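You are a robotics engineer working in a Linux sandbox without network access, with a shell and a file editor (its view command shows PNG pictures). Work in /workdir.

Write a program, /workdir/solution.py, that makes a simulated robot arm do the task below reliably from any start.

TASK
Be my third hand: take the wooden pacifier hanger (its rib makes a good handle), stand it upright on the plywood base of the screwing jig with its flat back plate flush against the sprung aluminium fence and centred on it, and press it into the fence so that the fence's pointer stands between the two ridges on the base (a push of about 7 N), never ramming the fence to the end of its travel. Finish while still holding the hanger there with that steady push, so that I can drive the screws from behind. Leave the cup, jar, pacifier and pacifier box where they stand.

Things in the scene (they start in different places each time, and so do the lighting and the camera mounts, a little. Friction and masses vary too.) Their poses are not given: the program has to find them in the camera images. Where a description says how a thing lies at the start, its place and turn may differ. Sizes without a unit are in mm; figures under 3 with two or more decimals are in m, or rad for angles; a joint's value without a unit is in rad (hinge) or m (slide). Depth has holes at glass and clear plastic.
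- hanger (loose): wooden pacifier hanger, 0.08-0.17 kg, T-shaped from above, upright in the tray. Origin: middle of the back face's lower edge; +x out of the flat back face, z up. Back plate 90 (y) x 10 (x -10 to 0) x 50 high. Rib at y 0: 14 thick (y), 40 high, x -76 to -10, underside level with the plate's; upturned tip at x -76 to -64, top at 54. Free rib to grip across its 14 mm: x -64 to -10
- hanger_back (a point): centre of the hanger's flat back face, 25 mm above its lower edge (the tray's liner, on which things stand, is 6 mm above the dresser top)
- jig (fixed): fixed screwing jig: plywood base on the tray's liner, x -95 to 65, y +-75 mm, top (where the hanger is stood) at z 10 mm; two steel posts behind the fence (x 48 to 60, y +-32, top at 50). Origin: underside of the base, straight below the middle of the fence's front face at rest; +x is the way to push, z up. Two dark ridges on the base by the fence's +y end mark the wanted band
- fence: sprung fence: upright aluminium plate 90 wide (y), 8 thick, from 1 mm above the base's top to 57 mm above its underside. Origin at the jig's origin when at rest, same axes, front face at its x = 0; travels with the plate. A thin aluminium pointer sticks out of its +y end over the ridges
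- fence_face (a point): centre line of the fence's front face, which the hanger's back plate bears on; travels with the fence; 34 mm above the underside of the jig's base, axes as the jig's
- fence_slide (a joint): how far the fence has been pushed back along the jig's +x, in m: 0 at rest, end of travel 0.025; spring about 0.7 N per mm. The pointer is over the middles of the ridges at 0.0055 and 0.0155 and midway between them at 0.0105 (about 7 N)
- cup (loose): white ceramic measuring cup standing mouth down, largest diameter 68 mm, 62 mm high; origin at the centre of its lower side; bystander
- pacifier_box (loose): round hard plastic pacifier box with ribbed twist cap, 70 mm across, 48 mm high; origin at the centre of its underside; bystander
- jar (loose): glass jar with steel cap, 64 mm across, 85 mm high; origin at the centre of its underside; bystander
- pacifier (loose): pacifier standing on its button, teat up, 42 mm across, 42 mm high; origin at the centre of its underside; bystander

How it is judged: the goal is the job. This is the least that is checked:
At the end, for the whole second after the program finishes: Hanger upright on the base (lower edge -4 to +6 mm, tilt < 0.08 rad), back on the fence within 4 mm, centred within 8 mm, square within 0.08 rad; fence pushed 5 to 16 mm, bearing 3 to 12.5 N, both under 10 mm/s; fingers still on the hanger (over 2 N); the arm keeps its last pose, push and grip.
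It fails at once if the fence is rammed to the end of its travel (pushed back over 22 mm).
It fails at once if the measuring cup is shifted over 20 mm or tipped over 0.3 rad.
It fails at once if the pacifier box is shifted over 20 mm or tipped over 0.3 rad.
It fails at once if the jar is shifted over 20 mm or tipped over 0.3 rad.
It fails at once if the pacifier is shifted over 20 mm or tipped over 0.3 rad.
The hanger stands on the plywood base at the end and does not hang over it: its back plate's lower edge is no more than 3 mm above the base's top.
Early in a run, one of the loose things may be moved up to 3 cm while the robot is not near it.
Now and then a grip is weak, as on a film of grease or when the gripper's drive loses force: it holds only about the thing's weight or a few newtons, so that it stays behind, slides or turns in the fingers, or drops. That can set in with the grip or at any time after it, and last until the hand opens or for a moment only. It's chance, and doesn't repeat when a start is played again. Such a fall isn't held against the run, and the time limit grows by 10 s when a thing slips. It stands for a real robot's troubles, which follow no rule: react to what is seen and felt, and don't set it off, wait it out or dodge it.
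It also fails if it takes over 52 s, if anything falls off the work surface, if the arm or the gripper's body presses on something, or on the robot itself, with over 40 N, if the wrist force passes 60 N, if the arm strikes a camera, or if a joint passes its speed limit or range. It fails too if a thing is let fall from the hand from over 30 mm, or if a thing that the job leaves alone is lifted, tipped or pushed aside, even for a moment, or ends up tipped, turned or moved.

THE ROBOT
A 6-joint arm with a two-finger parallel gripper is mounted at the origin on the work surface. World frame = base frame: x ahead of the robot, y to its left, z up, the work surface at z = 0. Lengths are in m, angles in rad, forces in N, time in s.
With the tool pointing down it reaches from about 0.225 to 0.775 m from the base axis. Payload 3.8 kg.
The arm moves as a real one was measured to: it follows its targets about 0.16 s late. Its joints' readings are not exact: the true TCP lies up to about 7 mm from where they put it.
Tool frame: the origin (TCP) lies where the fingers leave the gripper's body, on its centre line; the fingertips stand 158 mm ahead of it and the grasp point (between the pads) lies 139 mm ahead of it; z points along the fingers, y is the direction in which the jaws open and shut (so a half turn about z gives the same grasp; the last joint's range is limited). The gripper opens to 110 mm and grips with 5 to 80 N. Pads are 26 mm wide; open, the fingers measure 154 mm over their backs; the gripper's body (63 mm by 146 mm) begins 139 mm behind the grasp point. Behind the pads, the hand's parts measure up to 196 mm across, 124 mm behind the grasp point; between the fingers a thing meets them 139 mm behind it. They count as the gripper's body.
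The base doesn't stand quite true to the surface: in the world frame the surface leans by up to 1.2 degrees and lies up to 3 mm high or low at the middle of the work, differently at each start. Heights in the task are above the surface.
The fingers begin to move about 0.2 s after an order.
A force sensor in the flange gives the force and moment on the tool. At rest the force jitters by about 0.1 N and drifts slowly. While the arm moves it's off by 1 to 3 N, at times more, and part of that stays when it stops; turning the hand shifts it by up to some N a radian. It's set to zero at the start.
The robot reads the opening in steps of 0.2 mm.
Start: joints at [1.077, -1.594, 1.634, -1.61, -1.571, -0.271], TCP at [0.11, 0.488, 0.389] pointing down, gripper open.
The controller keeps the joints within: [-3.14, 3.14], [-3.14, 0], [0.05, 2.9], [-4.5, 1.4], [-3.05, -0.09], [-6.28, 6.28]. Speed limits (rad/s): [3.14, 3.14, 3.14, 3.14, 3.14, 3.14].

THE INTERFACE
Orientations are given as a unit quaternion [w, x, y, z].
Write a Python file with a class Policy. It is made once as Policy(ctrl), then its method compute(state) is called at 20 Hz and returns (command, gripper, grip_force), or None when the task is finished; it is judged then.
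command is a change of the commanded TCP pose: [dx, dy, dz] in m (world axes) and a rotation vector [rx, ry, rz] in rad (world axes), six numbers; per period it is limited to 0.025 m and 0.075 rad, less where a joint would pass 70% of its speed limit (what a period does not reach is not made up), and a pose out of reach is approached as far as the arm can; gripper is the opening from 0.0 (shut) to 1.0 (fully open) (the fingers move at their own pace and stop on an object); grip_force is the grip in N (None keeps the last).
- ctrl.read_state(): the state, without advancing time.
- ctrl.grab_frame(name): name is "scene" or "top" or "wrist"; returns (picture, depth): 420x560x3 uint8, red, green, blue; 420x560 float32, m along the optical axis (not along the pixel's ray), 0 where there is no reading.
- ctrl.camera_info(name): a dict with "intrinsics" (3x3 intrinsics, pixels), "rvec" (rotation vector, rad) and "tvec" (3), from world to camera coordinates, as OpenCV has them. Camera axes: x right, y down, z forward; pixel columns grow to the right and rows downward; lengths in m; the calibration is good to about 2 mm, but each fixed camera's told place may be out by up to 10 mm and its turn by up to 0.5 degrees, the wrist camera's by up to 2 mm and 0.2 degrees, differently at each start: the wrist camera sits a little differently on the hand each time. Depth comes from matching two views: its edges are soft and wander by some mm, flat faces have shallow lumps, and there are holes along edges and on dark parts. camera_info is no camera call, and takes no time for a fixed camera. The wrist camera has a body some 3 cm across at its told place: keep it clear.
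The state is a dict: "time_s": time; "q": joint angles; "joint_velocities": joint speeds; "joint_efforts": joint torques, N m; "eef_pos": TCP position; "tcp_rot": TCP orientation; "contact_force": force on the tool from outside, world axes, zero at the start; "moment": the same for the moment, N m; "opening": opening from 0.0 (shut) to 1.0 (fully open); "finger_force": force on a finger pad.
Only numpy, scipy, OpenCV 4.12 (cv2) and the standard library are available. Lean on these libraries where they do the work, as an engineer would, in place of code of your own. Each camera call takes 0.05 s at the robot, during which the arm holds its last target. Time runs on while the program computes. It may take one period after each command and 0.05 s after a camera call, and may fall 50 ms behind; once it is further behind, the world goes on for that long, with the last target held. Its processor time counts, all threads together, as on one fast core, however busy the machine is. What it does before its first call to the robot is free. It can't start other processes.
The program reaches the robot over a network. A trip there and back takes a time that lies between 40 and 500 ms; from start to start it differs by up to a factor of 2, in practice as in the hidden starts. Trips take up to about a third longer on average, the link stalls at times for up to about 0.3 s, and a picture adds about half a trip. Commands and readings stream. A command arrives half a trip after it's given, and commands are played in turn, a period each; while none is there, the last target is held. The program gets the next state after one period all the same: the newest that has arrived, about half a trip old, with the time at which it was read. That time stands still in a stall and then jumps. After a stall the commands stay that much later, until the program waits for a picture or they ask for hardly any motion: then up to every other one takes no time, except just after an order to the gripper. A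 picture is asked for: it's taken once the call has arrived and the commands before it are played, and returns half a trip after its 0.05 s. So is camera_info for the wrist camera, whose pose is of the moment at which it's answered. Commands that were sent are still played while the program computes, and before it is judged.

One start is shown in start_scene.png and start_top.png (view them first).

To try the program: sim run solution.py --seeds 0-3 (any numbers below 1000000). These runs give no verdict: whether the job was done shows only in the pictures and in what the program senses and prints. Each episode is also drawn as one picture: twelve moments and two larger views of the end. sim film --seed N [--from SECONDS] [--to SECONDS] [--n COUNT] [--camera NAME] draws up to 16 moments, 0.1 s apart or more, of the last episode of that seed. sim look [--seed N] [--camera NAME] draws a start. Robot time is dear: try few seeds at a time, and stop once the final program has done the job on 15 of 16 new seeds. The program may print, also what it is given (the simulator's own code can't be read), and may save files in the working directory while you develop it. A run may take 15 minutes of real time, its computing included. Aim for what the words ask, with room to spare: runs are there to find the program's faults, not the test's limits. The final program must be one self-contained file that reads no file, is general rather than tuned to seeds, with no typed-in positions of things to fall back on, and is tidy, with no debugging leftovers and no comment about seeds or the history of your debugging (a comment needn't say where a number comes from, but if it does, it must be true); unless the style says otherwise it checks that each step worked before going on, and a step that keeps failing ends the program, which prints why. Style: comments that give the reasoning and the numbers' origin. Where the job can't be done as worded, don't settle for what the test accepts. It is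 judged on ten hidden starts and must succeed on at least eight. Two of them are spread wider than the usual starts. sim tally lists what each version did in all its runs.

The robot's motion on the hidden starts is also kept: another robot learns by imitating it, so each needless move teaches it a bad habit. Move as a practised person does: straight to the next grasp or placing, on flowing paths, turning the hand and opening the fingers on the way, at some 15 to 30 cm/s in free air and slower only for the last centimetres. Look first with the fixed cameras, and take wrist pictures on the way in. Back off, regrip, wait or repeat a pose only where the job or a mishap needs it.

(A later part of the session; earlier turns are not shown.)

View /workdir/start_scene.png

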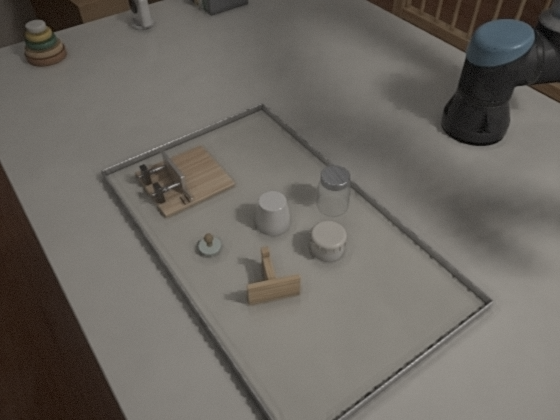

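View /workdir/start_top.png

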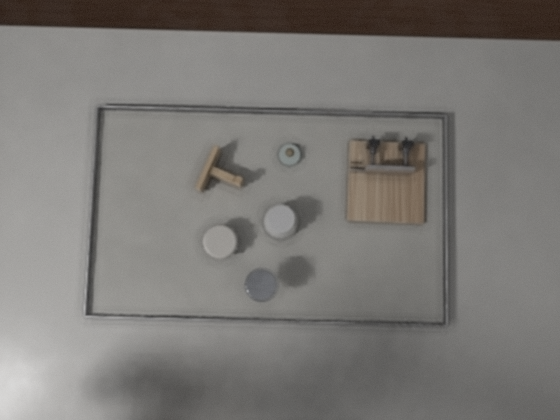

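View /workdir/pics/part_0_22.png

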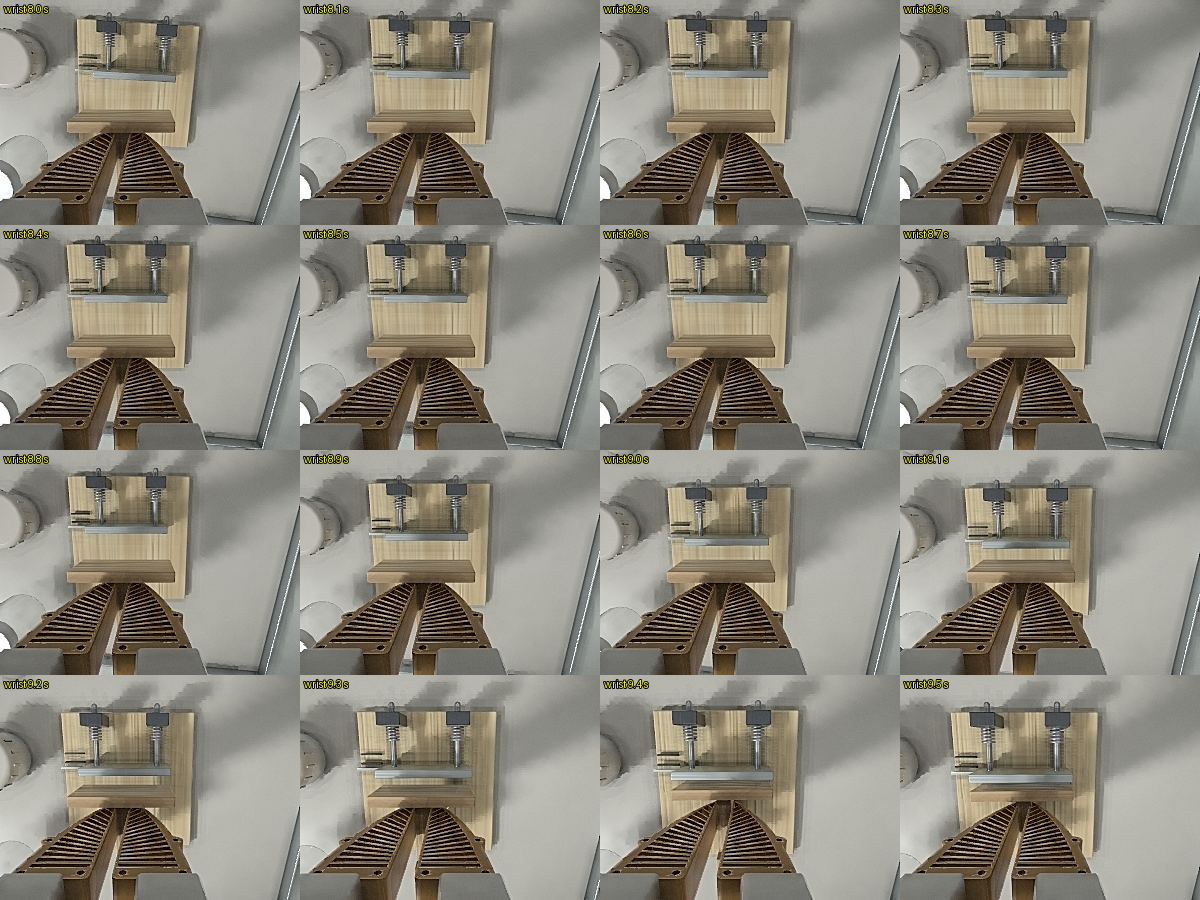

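```bash
cd /workdir; python3 - <<'E'
import sys;sys.path.insert(0,'/workdir/dev');from ed import Ed
with Ed() as r:
    r('''GRIP_FORCE = 25.0           # many times the 1.7 N weight and, on two pads, ample for a 7 N push
''','''# Ten times the weight and, on two pads, enough for the push; yet light enough that a hanger which
# meets the base too early should slide in the fingers before the wrist's 60 N limit is reached.
GRIP_FORCE = 18.0
''')
    r('''        if command is None:
            return None
        return command, self.opening / FULL_OPENING, 2 * GRIP_FORCE if self.weak else GRIP_FORCE
''','''        return None if command is None else (command, self.opening / FULL_OPENING, GRIP_FORCE)
''')
    r('''PUSH_YIELD = 0.0027         # how far arm and fingers were measured to give way under the push
''','''PUSH_YIELD = 0.0027         # how far arm and fingers were measured to give way under the push,
PUSH_SAG = 0.0005           # and how far the push bends the hand down
''')
    r('''    # The fingers are coloured like wood, so only what sticks out before or beyond them counts.
    x, y, z = cv2.split(view.points_in(tool))
    clear = ((x < -PAD_HALF_WIDTH - 0.001) | (z > TIP_DEPTH + 0.004)) & (abs(y) < 0.05)
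    near = np.hypot(x, z - GRASP_DEPTH) < 0.07
''','''    # The fingers are coloured like wood, so only what sticks out before, beside or beyond their
    # ends counts.
    x, y, z = cv2.split(view.points_in(tool))
    clear = (x < -PAD_HALF_WIDTH - 0.001) | ((abs(y) > 0.035) & (z > 0.11)) | (z > TIP_DEPTH + 0.004)
    near = (np.hypot(x, z - GRASP_DEPTH) < 0.07) & (abs(y) < 0.05)
''')
    r('''        """Play a list of steps, until `stop()`. If the hanger is lost, brake softly."""
''','''        """Play a list of steps, until `stop()` or until the hanger is lost."""
''')
    r('''                    for share in (0.8, 0.55, 0.3, 0.1):
                        yield self.step(share * move)
                    raise
            if stop():
                return
            yield self.step(move)
''','''                    self.opening = APPROACH_OPENING     # shut fingers could come down on the rib
                    yield from self.halt(move)
                    raise
            if stop():
                yield from self.halt(move)
                return
            yield self.step(move)

    def halt(self, move):
        """Break off a move: brake softly sideways, but take back at once the part of a descent
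        that the lagging arm has not yet made."""
        for share in (0.7, 0.4, 0.1):
            owed = place_of(self.tool(), 0.0)[2] - self.place[2]
            brake = share * move
            brake[2] = np.clip(owed, 0.0, 0.02) if move[2] < 0 else brake[2]
            yield self.step(brake)
''')
    a=r.s.index('    def inspect(');b=r.s.index('    def advance(')
    r.s=r.s[:a]+'''    def inspect(self, on_base):
        """Measure the jig and the hanger's seat in the fingers; returns the fence's travel."""
        view = self.look("wrist")
        self.jig, slide = measure_jig(view, self.jig)
        # The jaws fix y, roll and yaw. On the base the fence hides the back, which shows the pitch.
        expected = self.tool() @ np.linalg.inv(self.hold)
        self.hanger = held_hanger(view, self.tool(), expected, self.jig, slide,
                                  [X, Z] if on_base else [X, Z, PITCH])
        moved = apply(self.hanger, GRIP_POINT) - apply(expected, GRIP_POINT)
        turned = tilt_of(relative(expected, self.hanger))
        # In a sound grip the fit repeats to about 1 mm and 0.01 rad.
        if np.linalg.norm(moved) > 0.0025 or turned > 0.035:
            self.weak = True
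            self.say(f"the hanger has slipped by {np.linalg.norm(moved) * 1000:.1f} mm"
                     f" and {turned:.2f} rad")
        else:   # the hand was lined up with the surface, which is more exact than the fitted pitch
            self.hanger = shift(*moved) @ expected
        self.hold = relative(self.hanger, self.tool())
        return slide

    def seat(self):
        """Set the hanger down and press it home; after a slip, grip it anew on the base first."""
        for _ in range(3):
            yield from self.settle()
            self.feel_grip()
            self.inspect(on_base=self.tare is not None)
            yield from self.set_down()
            if not self.weak and (yield from self.press()):
                return
            yield from self.regrip()
        raise Mishap("the hanger keeps slipping")

    def set_down(self):
        if self.tare is None:       # taken in the air; it holds while the hand turns no further
            self.tare = self.force()
        # A hanger that has slipped may slip further, so it gets more room and less speed.
        gap, speed = (2 * FENCE_GAP, 0.06) if self.weak else (FENCE_GAP, 0.15)
        goal = place_of(self.jig @ shift(-gap) @ self.hold, self.place[5])
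        descent = upward(goal[2] - self.place[2])
        # Line up during the first third of the way down, before the fence's top is passed. The
        # sensor is up to 3 N out on the move, so only a clearly greater force stops the descent.
        yield from self.follow(blend(stroke(goal - descent - self.place), stroke(descent, speed), 7),
                               stop=lambda: self.load() > 8.0 and self.place[2] > goal[2] + 0.001)
        yield from self.settle(0.01)
        if self.load() < 1.2:       # not yet bearing the hanger's weight: creep on by up to 3 mm
            yield from self.follow([upward(-0.0025 * PERIOD)] * 24, stop=lambda: self.load() > 1.2)
            yield from self.settle(0.01)
            if self.load() < 0.5:   # the hanger gives way in the fingers instead of pushing back
                self.weak = True
                self.say("the base is not felt")
        if self.place[2] > goal[2] + 0.003:
            self.weak = True
            self.say("the hanger met the base early, so it has slipped")
        self.dbg = self.load()

'''+r.s[b:]
    r('''    def push(self):''','''    def load(self):
        return (self.force() - self.tare) @ self.jig[:3, 2]

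    def push(self):''')
    r("def slide_by(self, distance):","def slide_by(self, distance, rise=0.0):")
    r('''        forward = self.jig[:3, 0]
        yield from self.follow(stroke(np.r_[forward * distance, np.zeros(3)], 0.03, ramp=0.3),
''','''        move = np.r_[self.jig[:3, :3] @ [distance, 0.0, rise], np.zeros(3)]
        yield from self.follow(stroke(move, 0.03, ramp=0.3),
''')
    r('''        for _ in range(3):
            yield from self.slide_by(distance)
            slide = self.inspect(free=[0, 2])   # the fence hides the hanger's pitch
''','''        # Ease up on the way so that about 3 N stay on the base: more would only add friction.
        rise = max(0.0, PUSH_SAG + (self.load() - 3.0) / STIFFNESS)
        for _ in range(3):
            yield from self.slide_by(distance, rise)
            slide = self.inspect(on_base=True)
''')
    r("            distance = WANTED_SLIDE - slide","            distance, rise = WANTED_SLIDE - slide, 0.0")
    r('''push {push:.1f} N, hanger''','''push {push:.1f} N, {self.load():.1f} N on the base, hanger''')
    r('''            yield from self.slide_by(-FENCE_GAP - self.advance())
''','''            yield from self.slide_by(-FENCE_GAP - PUSH_YIELD - self.advance())
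''')
    r('''        view = self.look("wrist")
        expected = self.tool() @ np.linalg.inv(self.hold)
        seen = relative(self.jig, held_hanger(view, self.tool(), expected, self.jig, 0.0, [0, 2, 4]))
        self.hanger = self.jig @ planar(seen[0, 3], seen[1, 3], yaw_of(seen))
''','''        # Once let go it stands flat, so only its place along the rib is in doubt.
        view = self.look("wrist")
        held = relative(self.jig, self.tool() @ np.linalg.inv(self.hold))
        standing = self.jig @ planar(held[0, 3], held[1, 3], yaw_of(held))
        self.hanger = held_hanger(view, self.tool(), standing, self.jig, 0.0, [X])
''')
    r("guess, [0, 1, 2, 5], noise","guess, [X, Y, Z, YAW], noise")
    r("found, [0, 1, 2, 3, 4, 5], noise","found, [X, Y, Z, ROLL, PITCH, YAW], noise")
    r("TRIES = 5\n","TRIES = 5\nX, Y, Z, ROLL, PITCH, YAW = range(6)\n")
    r('''`free` indexes x, y, z, roll, pitch, yaw about its grip
    point. Returns the pose and the share of points that lie on it, within twice the noise."""''','''`free` lists what may vary (turns are about the grip
    point). Returns the pose and the share of points that lie on it, within twice the noise."""''')
E
python3 dev/t2.py r_574_-159 r_569_168
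mk(){ (cat dev/run.py; echo "WHERE,AT,LEN,OPEN=$2"; cat dev/hook_slip.py) > dev/$1.py; }
mk s1 "'seat/press',14,4,15"; mk s2 "'seat/set_down',6,3,16"; mk s3 "'seat/set_down',12,3,16"
sim run dev/s1.py --seeds 19; sim run dev/s2.py --seeds 20-21; sim run dev/s3.py --seeds 22-23
```

```text
r_574_-159
  t 7.4 jig [ 559.8 -169.    12.5] [ 0.015  0.002 -0.322] slide -0.11 inhand [-0.3  0.  -0.3] [0.    0.006 0.   ] nominal in jig [-19.4  14.1  72.7]
  t 10.8 jig [ 561.  -169.2   12.8] [ 0.017  0.003 -0.321] slide 7.13 inhand [-4.7 -0.   0.6] [ 0.  0. -0.] nominal in jig [11.2 -0.2 -0.7]
  t 11.7 jig [ 560.9 -169.2   12.8] [ 0.016  0.002 -0.321] slide 10.48 inhand [-4.9  0.   0.5] [-0.  0.  0.] nominal in jig [14.5 -0.2 -0.7]
  t 13.4 jig [ 560.7 -169.3   12.8] [ 0.017  0.004 -0.321] slide -0.83 inhand [-5.7 -0.   0.1] [ 0.     0.037 -0.   ] nominal in jig [ 0.6 -0.  -0.4]
  t 14.4 jig [ 560.7 -169.3   12.6] [ 0.017  0.002 -0.322] slide -0.88 inhand [-21.8   0.    1.5] [-0.     0.422 -0.   ] nominal in jig [ 0.1 -0.1  0.2]
  t 16.5 jig [ 560.7 -169.2   12.8] [ 0.016  0.003 -0.322] slide -0.47 inhand [-0.8  0.   0.3] [-0.    -0.067 -0.   ] nominal in jig [-8.8 -0.  -0.4]
  t 17.6 jig [ 560.4 -169.2   12.6] [ 0.017  0.001 -0.323] slide -0.10 inhand [-0.6  0.  -0.3] [-0.    -0.004  0.   ] nominal in jig [-9.2  0.1  0.1]
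  t 20.1 jig [ 561.  -169.2   12.7] [ 0.017  0.002 -0.321] slide 11.12 inhand [-1.7  0.   0.1] [-0.  0.  0.] nominal in jig [12.4 -0.3 -0.2]
r_569_168
  t 8.4 jig [562.8 171.8  13.3] [0.001 0.019 0.188] slide -0.04 inhand [ 0.2  0.  -0.1] [-0.    -0.003 -0.   ] nominal in jig [-25.8  -4.3  74.3]
  t 11.3 jig [563.9 172.1  13.7] [0.    0.02  0.191] slide 10.75 inhand [-0.8  0.   0.3] [ 0.  0. -0.] nominal in jig [11.2 -0.1 -0.2]
seed 19: ran (17.48 s, 0.05 s of it while the program computed)
  peaks (forces smoothed over 0.04 s; joint_speed as a share of its limit): {'wrist_N': 11.55, 'joint_speed': 0.47}
  printed:
    INJECT seat/press 9.975
     10.8 s: the hanger has slipped by 4.7 mm and 0.00 rad
     10.8 s: gripping anew on the base
     16.1 s: holding: fence at 11.1 mm, push 10.8 N, 5.3 N on the base, hanger 0.6 mm off the fence, -0.1 mm off centre, -0.2 mm above the base, turned 0.001 and tilted 0.001 rad
    r_574_-159 load 2.508402363826775
seed 19 drawn, picture: /workdir/pics/film_30_19.png
1 run
seed 20: ran (16.59 s, 0.05 s of it while the program computed)
  peaks (forces smoothed over 0.04 s; joint_speed as a share of its limit): {'wrist_N': 10.26, 'joint_speed': 0.29}
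  printed:
    INJECT seat/set_down 7.475
      8.1 s: the hanger has left the fingers
     15.3 s: holding: fence at 10.4 mm, push 9.5 N, 6.1 N on the base, hanger 0.8 mm off the fence, -0.0 mm off centre, -0.1 mm above the base, turned -0.001 and tilted 0.002 rad
    r_621_-183 load 3.178141406771457
seed 21: ran (20.71 s, 0.1 s of it while the program computed)
  peaks (forces smoothed over 0.04 s; joint_speed as a share of its limit): {'wrist_N': 11.4, 'joint_speed': 0.48}
  printed:
    INJECT seat/set_down 10.675
     11.4 s: the hanger has left the fingers
     19.3 s: holding: fence at 10.4 mm, push 10.8 N, 6.5 N on the base, hanger 0.6 mm off the fence, 0.1 mm off centre, 0.1 mm above the base, turned -0.001 and tilted 0.002 rad
    r_576_129 load 5.661580559224216
seed 20 drawn, picture: /workdir/pics/film_32_20.png
seed 21 drawn, picture: /workdir/pics/film_32_21.png
2 run
seed 22: ran (17.27 s, 0.1 s of it while the program computed)
  peaks (forces smoothed over 0.04 s; joint_speed as a share of its limit): {'wrist_N': 48.32, 'joint_speed': 0.38}
  printed:
    INJECT seat/set_down 8.9667
     11.2 s: the hanger has slipped by 6.1 mm and 0.00 rad
     11.2 s: gripping anew on the base
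     15.9 s: holding: fence at 11.7 mm, push 12.0 N, 6.1 N on the base, hanger 0.6 mm off the fence, -0.1 mm off centre, -0.0 mm above the base, turned -0.000 and tilted 0.003 rad
    r_565_-130 load 1.8686694074027943
seed 23: ran (17.95 s)
  peaks (forces smoothed over 0.04 s; joint_speed as a share of its limit): {'wrist_N': 37.86, 'joint_speed': 0.5}
  printed:
    INJECT seat/set_down 9.5417
     11.8 s: the hanger has slipped by 3.5 mm and 0.00 rad
     11.8 s: gripping anew on the base
     16.6 s: holding: fence at 11.6 mm, push 10.7 N, 6.8 N on the base, hanger 0.7 mm off the fence, 0.1 mm off centre, 0.2 mm above the base, turned 0.000 and tilted 0.003 rad
    r_614_129 load 2.6152766278943718
seed 22 drawn, picture: /workdir/pics/film_34_22.png
seed 23 drawn, picture: /workdir/pics/film_34_23.png
2 run
```

```bash
cd /workdir; python3 - <<'E'
import sys;sys.path.insert(0,'/workdir/dev');from ed import Ed
with Ed() as r:
    r('''    clear = (x < -PAD_HALF_WIDTH - 0.001) | ((abs(y) > 0.035) & (z > 0.11)) | (z > TIP_DEPTH + 0.004)
''','''    beside = (abs(y) > 0.035) & (z > 0.11) & (x < -0.009)   # the plate's ends, if it has slid back
    clear = (x < -PAD_HALF_WIDTH - 0.001) | beside | (z > TIP_DEPTH + 0.004)
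''')
    r("if self.place[2] > goal[2] + 0.003:","if self.place[2] > goal[2] + 0.003 or self.load() > 20.0:    # 20 N is 2 mm too early")
    r("        self.dbg = self.load()\n","")
    r("PUSH_YIELD = 0.0027 ","PUSH_YIELD = 0.0025 ")
E
python3 dev/t2.py r_574_-159 r_569_168 r_565_-130; cat -n solution.py
```

```text
r_574_-159
  t 7.4 jig [ 559.8 -169.    12.5] [ 0.016  0.002 -0.322] slide -0.12 inhand [-0.2  0.  -0.4] [0.    0.003 0.   ] nominal in jig [-19.4  14.2  72.7]
  t 10.8 jig [ 560.9 -169.1   12.8] [ 0.017  0.002 -0.321] slide 7.35 inhand [-4.5 -0.  -0.1] [ 0.  0. -0.] nominal in jig [11.5 -0.2 -0.1]
  t 12.5 jig [ 560.6 -169.2   12.7] [ 0.017  0.002 -0.322] slide -0.39 inhand [-2.9  0.  -0.3] [ 0.    -0.027  0.   ] nominal in jig [-1.8 -0.1  0.3]
  t 13.7 jig [ 560.3 -169.1   12.6] [ 0.016  0.001 -0.321] slide -0.15 inhand [ 1.3 -0.  -0.2] [ 0.    -0.032  0.   ] nominal in jig [-5.6 -0.1  0.2]
  t 16.1 jig [ 560.9 -169.2   12.8] [ 0.017  0.002 -0.322] slide 11.06 inhand [-0.7 -0.  -0.3] [ 0.  0. -0.] nominal in jig [11.5 -0.1  0. ]
r_569_168
  t 8.4 jig [562.8 171.8  13.3] [0.001 0.019 0.188] slide -0.04 inhand [ 0.2  0.  -0.2] [-0.    -0.003  0.   ] nominal in jig [-25.8  -4.3  74.3]
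  t 11.3 jig [563.9 172.1  13.7] [0.    0.02  0.191] slide 10.75 inhand [-0.5  0.   0.3] [ 0.  0. -0.] nominal in jig [11.2 -0.1 -0.2]
r_565_-130
  t 8.4 jig [ 562.8 -129.1   12.2] [0.003 0.017 0.097] slide -0.07 inhand [-1.2  0.  -0.2] [-0.     0.017 -0.   ] nominal in jig [-28.7  -1.7  73.1]
  t 11.2 jig [ 563.6 -129.1   12.5] [0.001 0.016 0.099] slide 6.16 inhand [-4.9 -0.  -3.7] [ 0.  0. -0.] nominal in jig [11.  -0.   3.7]
  t 12.9 jig [ 563.4 -129.3   12.4] [0.002 0.018 0.099] slide -0.22 inhand [-5.3  0.  -4.3] [0.    0.018 0.   ] nominal in jig [-1.1  0.1  4.3]
  t 14.1 jig [ 563.2 -129.3   12.4] [0.002 0.017 0.099] slide 0.06 inhand [-0.9  0.  -0.2] [ 0.     0.019 -0.   ] nominal in jig [-5.4  0.1  0.2]
  t 15.9 jig [ 563.6 -129.1   12.6] [0.001 0.017 0.099] slide 11.68 inhand [-0.6 -0.  -0. ] [0. 0. 0.] nominal in jig [11.9 -0.1 -0. ]
     1	"""Third hand: stand the pacifier hanger on the jig and hold it pressed into the sprung fence.
     2	
     3	1. The overhead camera gives the rough places of the hanger, the jig and the things in between.
     4	2. A wrist picture on the way in gives the hanger's exact pose; the fingers take its rib.
     5	3. A wrist picture above the jig gives the fence's pose and how the hanger sits in the fingers.
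     6	4. The hanger is set down until the base is felt, then slid into the fence.
     7	5. A last wrist picture checks the fence's travel and the hanger's seat.
     8	
     9	The wrist camera shares the arm's position error (up to 7 mm), so that error cancels in whatever
    10	it measures. A hanger that slips is set down and gripped anew; one that drops is sought again.
    11	
    12	Poses are 4x4 matrices, in the world frame unless said otherwise. Units: m, rad, N, s.
    13	"""
    14	import cv2
    15	import numpy as np
    16	from scipy.optimize import least_squares
    17	from scipy.spatial import KDTree
    18	from scipy.spatial.transform import Rotation
    19	
    20	cv2.setNumThreads(1)        # all threads' time is charged, so more of them gain nothing
    21	
    22	# ---- Sizes from the task's description ---------------------------------------------------------
    23	PERIOD = 0.05
    24	FULL_OPENING = 0.110
    25	GRASP_DEPTH = 0.139         # TCP to grasp point
    26	TIP_DEPTH = 0.158           # TCP to fingertips
    27	PAD_HALF_WIDTH = 0.013
    28	LINER_Z = 0.006
    29	TALLEST = 0.085             # the jar
    30	RIB_WIDTH = 0.014
    31	PLATE_HEIGHT = 0.050
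    32	# Back plate, rib and upturned tip, each as its lower and upper corner in the hanger's frame.
    33	HANGER_BOXES = np.array([[[-0.010, -0.045, 0.0], [0.0, 0.045, PLATE_HEIGHT]],
    34	                         [[-0.076, -0.007, 0.0], [-0.010, 0.007, 0.040]],
    35	                         [[-0.076, -0.007, 0.0], [-0.064, 0.007, 0.054]]])
    36	# Here the jig's frame has its origin on the base's TOP, so that a hanger which stands centred
    37	# against the resting fence has the very pose of the jig.
    38	BASE_THICKNESS = 0.010
    39	BASE_NEAR, BASE_FAR, BASE_HALF_WIDTH = -0.095, 0.065, 0.075
    40	FENCE_TOP = 0.057 - BASE_THICKNESS
    41	FENCE_HALF_WIDTH, FENCE_THICKNESS = 0.045, 0.008
    42	WANTED_SLIDE = 0.0105       # pointer midway between the ridges, about 7 N
    43	
    44	# ---- Choices -----------------------------------------------------------------------------------
    45	# Grasp point in the hanger's frame. The boxes put the centre of mass at x = -23.5 mm, so at
    46	# -26 mm it lies well within the pads, which stay 3 mm off the plate. At a height of 27 mm the
    47	# fingertips stay 8 mm above whatever the hanger stands on.
    48	GRIP_POINT = np.array([-0.026, 0.0, 0.027])
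    49	# Ten times the weight and, on two pads, enough for the push; yet light enough that a hanger which
    50	# meets the base too early should slide in the fingers before the wrist's 60 N limit is reached.
    51	GRIP_FORCE = 18.0
    52	APPROACH_OPENING = 0.038    # 12 mm beside the rib, yet the fingers stay within the plate's width
    53	SPEED = 0.28                # top speed in free air
    54	TURN_RATE = 1.3             # top turning rate; the interface allows 1.5
    55	RAMP = 0.5                  # time to reach top speed
    56	# Grasp point's height for the look at the hanger: the fingertips (19 mm lower) clear the jar by
    57	# 25 mm, which covers the arm's error and the surface's lean.
    58	LOOK_HEIGHT = LINER_Z + TALLEST + 0.025 + TIP_DEPTH - GRASP_DEPTH
    59	# The hanger reaches 52 mm from the grasp point; a thing may have been moved 30 mm since the
    60	# overhead picture, which itself may be some 20 mm out.
    61	SWEEP_RADIUS = 0.052 + 0.030 + 0.020
    62	HEADROOM = 0.025            # under the carried hanger, leaving room for it to sag in a weak grip
    63	FENCE_GAP = 0.005           # the hanger lands this far before the fence; pictures are good to 2 mm
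    64	STIFFNESS = 10000.0         # of arm and fingers against the base: the stiffest that was measured
    65	PUSH_YIELD = 0.0025         # how far arm and fingers were measured to give way under the push,
    66	PUSH_SAG = 0.0005           # and how far the push bends the hand down
    67	MOST_PUSH = 15.0            # spring (7 N) and friction on the base were measured at up to 12 N
    68	# Warmth (see View) above which a pixel is wood. From the wrist, wood was measured at about 0.3 and
    69	# the shiny fence at up to 0.1; the fixed cameras are paler, with wood at 0.2 and the liner at 0.
    70	WRIST_WOOD, FIXED_WOOD = 0.15, 0.11
    71	WRIST_NOISE, FIXED_NOISE = 0.0012, 0.003    # roughness of the depth, near and far
    72	TRIES = 5
    73	X, Y, Z, ROLL, PITCH, YAW = range(6)
    74	
    75	
    76	class Mishap(Exception):
    77	    """A step did not work, but the job can be taken up again."""
    78	
    79	
    80	class GiveUp(Exception):
    81	    """The job cannot go on."""
    82	
    83	
    84	# ---- Geometry ----------------------------------------------------------------------------------
    85	def pose(rotation=np.eye(3), position=(0.0, 0.0, 0.0)):
    86	    matrix = np.eye(4)
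    87	    matrix[:3, :3], matrix[:3, 3] = rotation, position
    88	    return matrix
    89	
    90	
    91	def shift(x=0.0, y=0.0, z=0.0):
    92	    return pose(position=(x, y, z))
    93	
    94	
    95	def turn(rotvec):
    96	    return Rotation.from_rotvec(rotvec).as_matrix()
    97	
    98	
    99	def planar(x, y, yaw):
   100	    return pose(turn([0.0, 0.0, yaw]), (x, y, 0.0))
   101	
   102	
   103	def apply(frame, points):
   104	    return points @ frame[:3, :3].T + frame[:3, 3]
   105	
   106	
   107	def local(frame, points):
   108	    return (points - frame[:3, 3]) @ frame[:3, :3]
   109	
   110	
   111	def relative(frame, other):
   112	    return np.linalg.inv(frame) @ other
   113	
   114	
   115	def yaw_of(frame):
   116	    return np.arctan2(frame[1, 0], frame[0, 0])
   117	
   118	
   119	def tilt_of(frame):
   120	    return np.arccos(np.clip(frame[2, 2], -1.0, 1.0))
   121	
   122	
   123	def wrap(angle):
   124	    return (angle + np.pi) % (2 * np.pi) - np.pi
   125	
   126	
   127	def lean(normal):
   128	    """Rotation vector that takes the z axis to the unit vector `normal` by the shortest way."""
   129	    axis = np.array([-normal[1], normal[0], 0.0])
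   130	    return axis * np.arctan2(np.linalg.norm(axis), normal[2]) / max(np.linalg.norm(axis), 1e-9)
   131	
   132	
   133	def thin(points, count):
   134	    return points[::max(1, len(points) // count)]
   135	
   136	
   137	# The tool in the hanger's frame. Of the two grasps half a turn apart, this one has the wrist
   138	# camera (on the tool's -x side) beyond the back plate, where it looks down on fence and pointer;
   139	# from the other side the fingers would hide them.
   140	POINT_DOWN = np.diag([-1.0, 1.0, -1.0])
   141	GRASP = pose(POINT_DOWN, GRIP_POINT + [0.0, 0.0, GRASP_DEPTH])
   142	
   143	
   144	# ---- Seeing ------------------------------------------------------------------------------------
   145	class View:
   146	    """One camera frame: for each pixel a world point, and how much redder than blue it is."""
   147	
   148	    def __init__(self, frame, intrinsics, camera, wood):
   149	        picture, depth = frame
   150	        self.intrinsics, self.camera = intrinsics, camera
   151	        rows, cols = np.indices(depth.shape, dtype=np.float32)
   152	        pixels = np.dstack([cols * depth, rows * depth, depth])
   153	        to_world = np.c_[camera[:3, :3] @ np.linalg.inv(intrinsics), camera[:3, 3]]
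   154	        self.points = cv2.transform(pixels, to_world)
   155	        self.valid = depth > 0
   156	        # `low` leaves out the room's floor and whatever is well above the jar (the arm, mostly).
   157	        self.low = self.valid & (self.points[..., 2] > -0.04) & (self.points[..., 2] < 0.12)
   158	        # The liner and the dresser are grey: balancing on the greyer part of the picture takes
   159	        # out the lamp's colour, and dividing by brightness ("warmth") takes out the shadows.
   160	        colour = cv2.GaussianBlur(picture.astype(np.float32), (0, 0), 0.7)
   161	        sample = colour[::6, ::6].reshape(-1, 3)
   162	        tint = (sample[:, 0] - sample[:, 2]) / (sample.sum(axis=1) + 1.0)
   163	        red, green, blue = cv2.split(colour / np.median(sample[tint <= np.median(tint)], axis=0))
   164	        self.redness = red - blue
   165	        self.wood = self.redness / ((red + green + blue) / 3 + 0.05) > wood
   166	
   167	    def points_in(self, frame):
   168	        return cv2.transform(self.points, np.linalg.inv(frame)[:3])
   169	
   170	    def sample(self, image, points):
   171	        """Values of a per-pixel image where an (n, m, 3) array of world points is seen."""
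   172	        seen = local(self.camera, points) @ self.intrinsics.T
   173	        pixels = (seen[..., :2] / seen[..., 2:]).astype(np.float32)
   174	        return cv2.remap(image, pixels, None, cv2.INTER_LINEAR, borderMode=cv2.BORDER_REPLICATE)
   175	
   176	
   177	def fit_plane(points, tolerance):
   178	    """Frame lying in the nearly level plane that holds most of the points, z up (RANSAC)."""
   179	    if len(points) < 300:
   180	        raise Mishap("too little of the surface is in view")
   181	    points = thin(points, 2500).astype(float)
   182	    design, height = np.c_[points[:, :2], np.ones(len(points))], points[:, 2]
   183	    picks = np.random.default_rng(0).integers(len(points), size=(120, 3))
   184	    planes = (np.linalg.pinv(design[picks]) @ height[picks, None])[..., 0]
   185	    plane = planes[(abs(design @ planes.T - height[:, None]) < tolerance).sum(axis=0).argmax()]
   186	    for _ in range(3):
   187	        near = abs(design @ plane - height) < 1.5 * tolerance
   188	        plane = np.linalg.lstsq(design[near], height[near], rcond=None)[0]
   189	    normal = np.array([-plane[0], -plane[1], 1.0])
   190	    return pose(turn(lean(normal / np.linalg.norm(normal))), (0.0, 0.0, plane[2]))
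   191	
   192	
   193	def liner_plane(view, centre, tolerance):
   194	    """The grey surface round `centre`; 15 cm keeps most of the lower dresser top out of it."""
   195	    near = np.hypot(view.points[..., 0] - centre[0], view.points[..., 1] - centre[1]) < 0.15
   196	    return fit_plane(view.points[view.low & near & ~view.wood], tolerance)
   197	
   198	
   199	def blobs(mask, least):
   200	    """Masks of the connected parts with at least `least` pixels, pinholes bridged."""
   201	    closed = cv2.morphologyEx(mask.astype(np.uint8), cv2.MORPH_CLOSE, np.ones((3, 3), np.uint8))
   202	    count, labels, stats, _ = cv2.connectedComponentsWithStats(closed)
   203	    return [mask & (labels == i) for i in range(1, count) if stats[i, cv2.CC_STAT_AREA] >= least]
   204	
   205	
   206	def rectangle(points):
   207	    """Centre, length, width and direction of the length of the least rectangle round points."""
   208	    centre, (a, b), angle = cv2.minAreaRect(points[:, :2].astype(np.float32))
   209	    return np.array(centre), max(a, b), min(a, b), np.radians(angle) + (np.pi / 2 if b > a else 0)
   210	
   211	
   212	def hanger_distance(points):
   213	    """Signed distance from the hanger's surface, for points in its frame."""
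   214	    beyond = np.maximum(HANGER_BOXES[:, 0] - points[..., None, :],
   215	                        points[..., None, :] - HANGER_BOXES[:, 1])
   216	    outside = np.linalg.norm(np.maximum(beyond, 0.0), axis=-1)
   217	    return (outside + np.minimum(beyond.max(axis=-1), 0.0)).min(axis=-1)
   218	
   219	
   220	def fit_hanger(points, guess, free, noise):
   221	    """Fit the hanger's shape to points. `free` lists what may vary (turns are about the grip
   222	    point). Returns the pose and the share of points that lie on it, within twice the noise."""
   223	    points = local(guess, thin(points, 500))
   224	
   225	    def correction(values):
   226	        full = np.zeros(6)
   227	        full[free] = values
   228	        rotation = turn(full[3:])
   229	        return pose(rotation, full[:3] + GRIP_POINT - rotation @ GRIP_POINT)
   230	
   231	    fit = least_squares(lambda v: hanger_distance(local(correction(v), points)),
   232	                        np.zeros(len(free)), loss="soft_l1", f_scale=noise / 2, max_nfev=20,
   233	                        x_scale=np.repeat([0.002, 0.06], 3)[free], ftol=1e-3, gtol=None)
   234	    return guess @ correction(fit.x), np.mean(abs(fit.fun) < 2 * noise)
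   235	
   236	
   237	def find_hanger(view, liner, noise, jig=None):
   238	    """Pose of the hanger where it stands free, or None. `noise` is the depth's roughness."""
   239	    height = view.points_in(liner)[..., 2]
   240	    # From 22 mm up (clear of the plywood), the only wood is the hanger; fingers are above 9 cm.
   241	    raised = view.low & view.wood & (height > 0.022) & (height < 0.080)
   242	    if jig is not None:     # the fence and its rods mirror the plywood
   243	        x, y, _ = cv2.split(view.points_in(jig))
   244	        raised &= ~((x > 0) & (x < BASE_FAR) & (abs(y) < FENCE_HALF_WIDTH + 0.005))
< truncated lines 260-587 >
...ace) - bearing(now) - (place[5] - now[5])
   573	        return abs(angle) < 2 * np.pi - 0.5
   574	
   575	    def turns_to(self, place):
   576	        """The same place with every yaw, a whole turn apart, that the last joint can reach."""
   577	        options = [place + np.r_[np.zeros(5), 2 * np.pi * k] for k in range(-2, 3)]
   578	        return [option for option in options if self.last_joint_allows(option)]
   579	
   580	    def traverse(self, move):
   581	        """A long stroke from here, slowed if the last joint would come near its speed limit."""
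   582	        steps = stroke(move)
   583	        path = self.place + np.cumsum(steps, axis=0)
   584	        rate = np.abs(np.diff(bearing(path.T) - path[:, 5])).max(initial=0.0) / PERIOD
   585	        slowing = max(1.0, rate / 1.8)              # the controller clips at 2.2 rad/s
   586	        return stroke(move, SPEED / slowing, TURN_RATE / slowing)
   587	
   588	    # -- Steps --
   589	    def survey(self):
   590	        for name in ("top", "scene", "top", "scene"):
   591	            view = self.look(name)
   592	            self.jig = find_jig(view)
   593	            if self.jig is not None:
   594	                self.liner = liner_plane(view, self.jig[:2, 3], FIXED_NOISE)
   595	                self.hanger = find_hanger(view, self.liner, FIXED_NOISE, self.jig)
   596	                if self.hanger is not None:
   597	                    self.skyline = Skyline(view, self.liner)
   598	                    return
   599	        raise GiveUp("the fixed cameras do not show both the jig and the hanger")
   600	
   601	    def sighted(self, name):
   602	        """Whether this camera shows the hanger standing; if so, its pose is noted."""
   603	        view = self.look(name)
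   604	        if name == "wrist":
   605	            found = find_hanger(view, self.liner, WRIST_NOISE, self.jig)
   606	        else:   # a fixed camera has its own idea of the liner's height
   607	            liner = liner_plane(view, self.jig[:2, 3], FIXED_NOISE)
   608	            found = find_hanger(view, liner, FIXED_NOISE, self.jig)
   609	        if found is not None:
   610	            self.hanger = found
   611	        return found is not None
   612	
   613	    def search(self):
   614	        """Find the hanger again after a mishap, stepping out of the picture only if need be."""
   615	        self.opening = max(self.opening, APPROACH_OPENING)
   616	        yield from self.follow(stroke(upward(max(0.0, LOOK_HEIGHT - self.place[2]))))
   617	        self.opening = FULL_OPENING
   618	        yield from self.settle()
   619	        if any(self.sighted(name) for name in ("wrist", "scene", "top")):
   620	            return
   621	        # 35 cm towards the start takes hand and forearm off the spot, as seen from above.
   622	        away = np.r_[self.home[:3] - self.place[:3], np.zeros(3)]
   623	        yield from self.follow(self.traverse(away * min(1.0, 0.35 / np.linalg.norm(away))))
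   624	        yield from self.settle()
   625	        if not any(self.sighted(name) for name in ("top", "scene")):
   626	            raise GiveUp("no camera shows the hanger standing; it has probably fallen over")
   627	
   628	    def pick(self):
   629	        # Look from 3 cm behind the grip, with the fingers still wide so that they hide nothing.
   630	        spot = apply(self.hanger, GRIP_POINT - [0.03, 0.0, 0.0])
   631	        spot[:2] *= min(1.0, 0.75 / np.hypot(*spot[:2]))    # the arm reaches about 0.775 m
   632	        # Turn the hand the way that is shortest together with the later turn to the jig.
   633	        ends = self.turns_to(place_of(self.jig @ GRASP, 0.0))
   634	        over = min(self.turns_to(np.r_[spot[:2], LOOK_HEIGHT, 0.0, 0.0, yaw_of(self.hanger)]),
   635	                   key=lambda p: abs(p[5] - self.place[5]) + min(abs(e[5] - p[5]) for e in ends))
   636	        yield from self.follow(self.traverse(over - self.place))
   637	        yield from self.settle()
   638	
   639	        view = self.look("wrist")
   640	        self.liner = liner_plane(view, spot, WRIST_NOISE)
   641	        found = find_hanger(view, self.liner, WRIST_NOISE, self.jig)
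   642	        if found is None:
   643	            raise Mishap("the wrist camera does not show the hanger standing")
   644	        self.hanger = found
   645	        self.opening = finger_opening(view, found)
   646	
   647	        # Line up while still high. The descent slants 12 mm towards the plate, so the fingers
   648	        # pass its top edge with room to spare.
   649	        goal = place_of(self.hanger @ GRASP, self.place[5])
   650	        descent = np.r_[self.hanger[:3, :3] @ [0.012, 0.0, goal[2] - self.place[2]], np.zeros(3)]
   651	        yield from self.follow(blend(stroke(goal - descent - self.place), stroke(descent), 8))
   652	        yield from self.grip()
   653	
   654	    def grip(self):
   655	        """Shut the fingers. They start 0.2 s after the order, by when the arm has caught up."""
   656	        for _ in range(3):
   657	            self.opening, self.weak = 0.0, False
   658	            yield from self.wait(lambda: self.gap() < RIB_WIDTH and self.state["finger_force"] > GRIP_FORCE / 2, 1.2)
   659	            if not self.holding():
   660	                raise Mishap(f"the fingers shut to {self.gap() * 1000:.0f} mm, so not on the rib")
   661	            if self.state["finger_force"] > GRIP_FORCE / 2:
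   662	                self.hold = GRASP
   663	                return
   664	            self.say("the grip is feeble: gripping again")
   665	            yield from self.release()
   666	        raise Mishap("the fingers do not grip firmly")
   667	
   668	    def release(self):
   669	        self.opening = APPROACH_OPENING
   670	        if not (yield from self.wait(lambda: self.gap() > APPROACH_OPENING - 0.005, 1.5)):
   671	            raise Mishap("the fingers do not open")
   672	
   673	    def carry(self):
   674	        """One arc to 3 cm before the fence, no higher than the things on the way call for."""
   675	        def height(path):   # of the hanger's underside above the liner
   676	            return local(self.liner, path[..., :3])[..., 2] - GRIP_POINT[2]
   677	
   678	        x, y, _ = local(self.liner, self.jig[:3, 3])
   679	        over = self.liner @ planar(x, y, yaw_of(self.jig)) @ shift(-0.03) @ GRASP
   680	        goal = min(self.turns_to(place_of(over, 0.0)), key=lambda p: abs(p[5] - self.place[5]))
   681	        tops = self.skyline.along(np.linspace(self.place, goal, 30))
   682	        end_level = max(tops[-1], BASE_THICKNESS + FENCE_TOP) + HEADROOM
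   683	        level = max(tops.max() + HEADROOM, end_level)
   684	        rise = stroke(upward(level - height(self.place)))
   685	        across = self.traverse(goal - self.place + upward(height(self.place)))
   686	        sink = stroke(upward(end_level - level))
   687	
   688	        def clear(steps):
   689	            path = self.place + np.cumsum(steps, axis=0)
   690	            # A turn swings the hanger's corners, 52 mm out, just as a shift moves them.
   691	            swept = (np.linalg.norm(path[:, :2] - self.place[:2], axis=1)
   692	                     + 0.052 * abs(path[:, 5] - self.place[5]))
   693	            path = path[swept > 0.003]
   694	            return np.all(height(path) > self.skyline.along(path) + 0.008)
   695	
   696	        # Round both corners as generously as the things nearby allow.
   697	        steps = rise
   698	        for part in (across, sink):
   699	            options = [blend(steps, part, overlap) for overlap in range(14, -1, -2)]
   700	            steps = next(filter(clear, options), options[-1])
   701	        self.tare = None
   702	        yield from self.follow(steps)
   703	
   704	    def inspect(self, on_base):
   705	        """Measure the jig and the hanger's seat in the fingers; returns the fence's travel."""
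   706	        view = self.look("wrist")
   707	        self.jig, slide = measure_jig(view, self.jig)
   708	        # The jaws fix y, roll and yaw. On the base the fence hides the back, which shows the pitch.
   709	        expected = self.tool() @ np.linalg.inv(self.hold)
   710	        self.hanger = held_hanger(view, self.tool(), expected, self.jig, slide,
   711	                                  [X, Z] if on_base else [X, Z, PITCH])
   712	        moved = apply(self.hanger, GRIP_POINT) - apply(expected, GRIP_POINT)
   713	        turned = tilt_of(relative(expected, self.hanger))
   714	        # In a sound grip the fit repeats to about 1 mm and 0.01 rad.
   715	        if np.linalg.norm(moved) > 0.0025 or turned > 0.035:
   716	            self.weak = True
   717	            self.say(f"the hanger has slipped by {np.linalg.norm(moved) * 1000:.1f} mm"
   718	                     f" and {turned:.2f} rad")
   719	        else:   # the hand was lined up with the surface, which is more exact than the fitted pitch
   720	            self.hanger = shift(*moved) @ expected
   721	        self.hold = relative(self.hanger, self.tool())
   722	        return slide
   723	
   724	    def seat(self):
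   725	        """Set the hanger down and press it home; after a slip, grip it anew on the base first."""
   726	        for _ in range(3):
   727	            yield from self.settle()
   728	            self.feel_grip()
   729	            self.inspect(on_base=self.tare is not None)
   730	            yield from self.set_down()
   731	            if not self.weak and (yield from self.press()):
   732	                return
   733	            yield from self.regrip()
   734	        raise Mishap("the hanger keeps slipping")
   735	
   736	    def set_down(self):
   737	        if self.tare is None:       # taken in the air; it holds while the hand turns no further
   738	            self.tare = self.force()
   739	        # A hanger that has slipped may slip further, so it gets more room and less speed.
   740	        gap, speed = (2 * FENCE_GAP, 0.06) if self.weak else (FENCE_GAP, 0.15)
   741	        goal = place_of(self.jig @ shift(-gap) @ self.hold, self.place[5])
   742	        descent = upward(goal[2] - self.place[2])
   743	        # Line up during the first third of the way down, before the fence's top is passed. The
   744	        # sensor is up to 3 N out on the move, so only a clearly greater force stops the descent.
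   745	        yield from self.follow(blend(stroke(goal - descent - self.place), stroke(descent, speed), 7),
   746	                               stop=lambda: self.load() > 8.0 and self.place[2] > goal[2] + 0.001)
   747	        yield from self.settle(0.01)
   748	        if self.load() < 1.2:       # not yet bearing the hanger's weight: creep on by up to 3 mm
   749	            yield from self.follow([upward(-0.0025 * PERIOD)] * 24, stop=lambda: self.load() > 1.2)
   750	            yield from self.settle(0.01)
   751	            if self.load() < 0.5:   # the hanger gives way in the fingers instead of pushing back
   752	                self.weak = True
   753	                self.say("the base is not felt")
   754	        if self.place[2] > goal[2] + 0.003 or self.load() > 20.0:    # 20 N is 2 mm too early
   755	            self.weak = True
   756	            self.say("the hanger met the base early, so it has slipped")
   757	
   758	    def advance(self):
   759	        """How far the hanger's back is beyond the fence's place of rest, going by the arm."""
   760	        return relative(self.jig, self.tool() @ np.linalg.inv(self.hold))[0, 3]
   761	
   762	    def load(self):
   763	        return (self.force() - self.tare) @ self.jig[:3, 2]
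   764	
   765	    def push(self):
   766	        return (self.tare - self.force()) @ self.jig[:3, 0]
   767	
   768	    def slide_by(self, distance, rise=0.0):
   769	        """Slide the hanger along the base, towards the fence if `distance` is positive."""
   770	        move = np.r_[self.jig[:3, :3] @ [distance, 0.0, rise], np.zeros(3)]
   771	        yield from self.follow(stroke(move, 0.03, ramp=0.3),
   772	                               stop=lambda: distance > 0 and self.push() > MOST_PUSH)
   773	        yield from self.settle(0.01)
   774	
   775	    def press(self):
   776	        """Push the fence to the middle of its band; False if the hanger slips on the way."""
   777	        distance = WANTED_SLIDE + PUSH_YIELD - self.advance()
   778	        # Ease up on the way so that about 3 N stay on the base: more would only add friction.
   779	        rise = max(0.0, PUSH_SAG + (self.load() - 3.0) / STIFFNESS)
   780	        for _ in range(3):
   781	            yield from self.slide_by(distance, rise)
   782	            slide = self.inspect(on_base=True)
   783	            self.feel_grip()
   784	            if self.weak:
   785	                return False
   786	            seated = relative(self.jig, self.hanger)
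   787	            x, y, z = seated[:3, 3]
   788	            push = self.push()
   789	            report = (f"fence at {slide * 1000:.1f} mm, push {push:.1f} N, {self.load():.1f} N on the base, hanger {(slide - x) * 1000:.1f} mm"
   790	                      f" off the fence, {y * 1000:.1f} mm off centre, {z * 1000:.1f} mm above the base,"
   791	                      f" turned {yaw_of(seated):.3f} and tilted {tilt_of(seated):.3f} rad")
   792	            # About half of the task's limits. The push includes the friction on the base.
   793	            if not (abs(slide - x) < 0.0025 and abs(y) < 0.004 and abs(z) < 0.002 and 2.0 < push < MOST_PUSH + 2.0
   794	                    and abs(yaw_of(seated)) < 0.04 and tilt_of(seated) < 0.04):
   795	                self.say(f"badly seated: {report}")
   796	                return False
   797	            if abs(slide - WANTED_SLIDE) < 0.002:
   798	                self.say(f"holding: {report}")
   799	                return True
   800	            distance, rise = WANTED_SLIDE - slide, 0.0
   801	        raise Mishap("the fence does not come to its band")
   802	
   803	    def regrip(self):
   804	        """A weak grip can last until the hand opens: unload the fence, let go, and grip afresh."""
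   805	        self.say("gripping anew on the base")
   806	        if self.advance() > -FENCE_GAP / 2:
   807	            yield from self.slide_by(-FENCE_GAP - PUSH_YIELD - self.advance())
   808	        yield from self.release()
   809	        # Once let go it stands flat, so only its place along the rib is in doubt.
   810	        view = self.look("wrist")
   811	        held = relative(self.jig, self.tool() @ np.linalg.inv(self.hold))
   812	        standing = self.jig @ planar(held[0, 3], held[1, 3], yaw_of(held))
   813	        self.hanger = held_hanger(view, self.tool(), standing, self.jig, 0.0, [X])
   814	        yield from self.follow(stroke(place_of(self.hanger @ GRASP, self.place[5]) - self.place, 0.1))
   815	        yield from self.grip()
```

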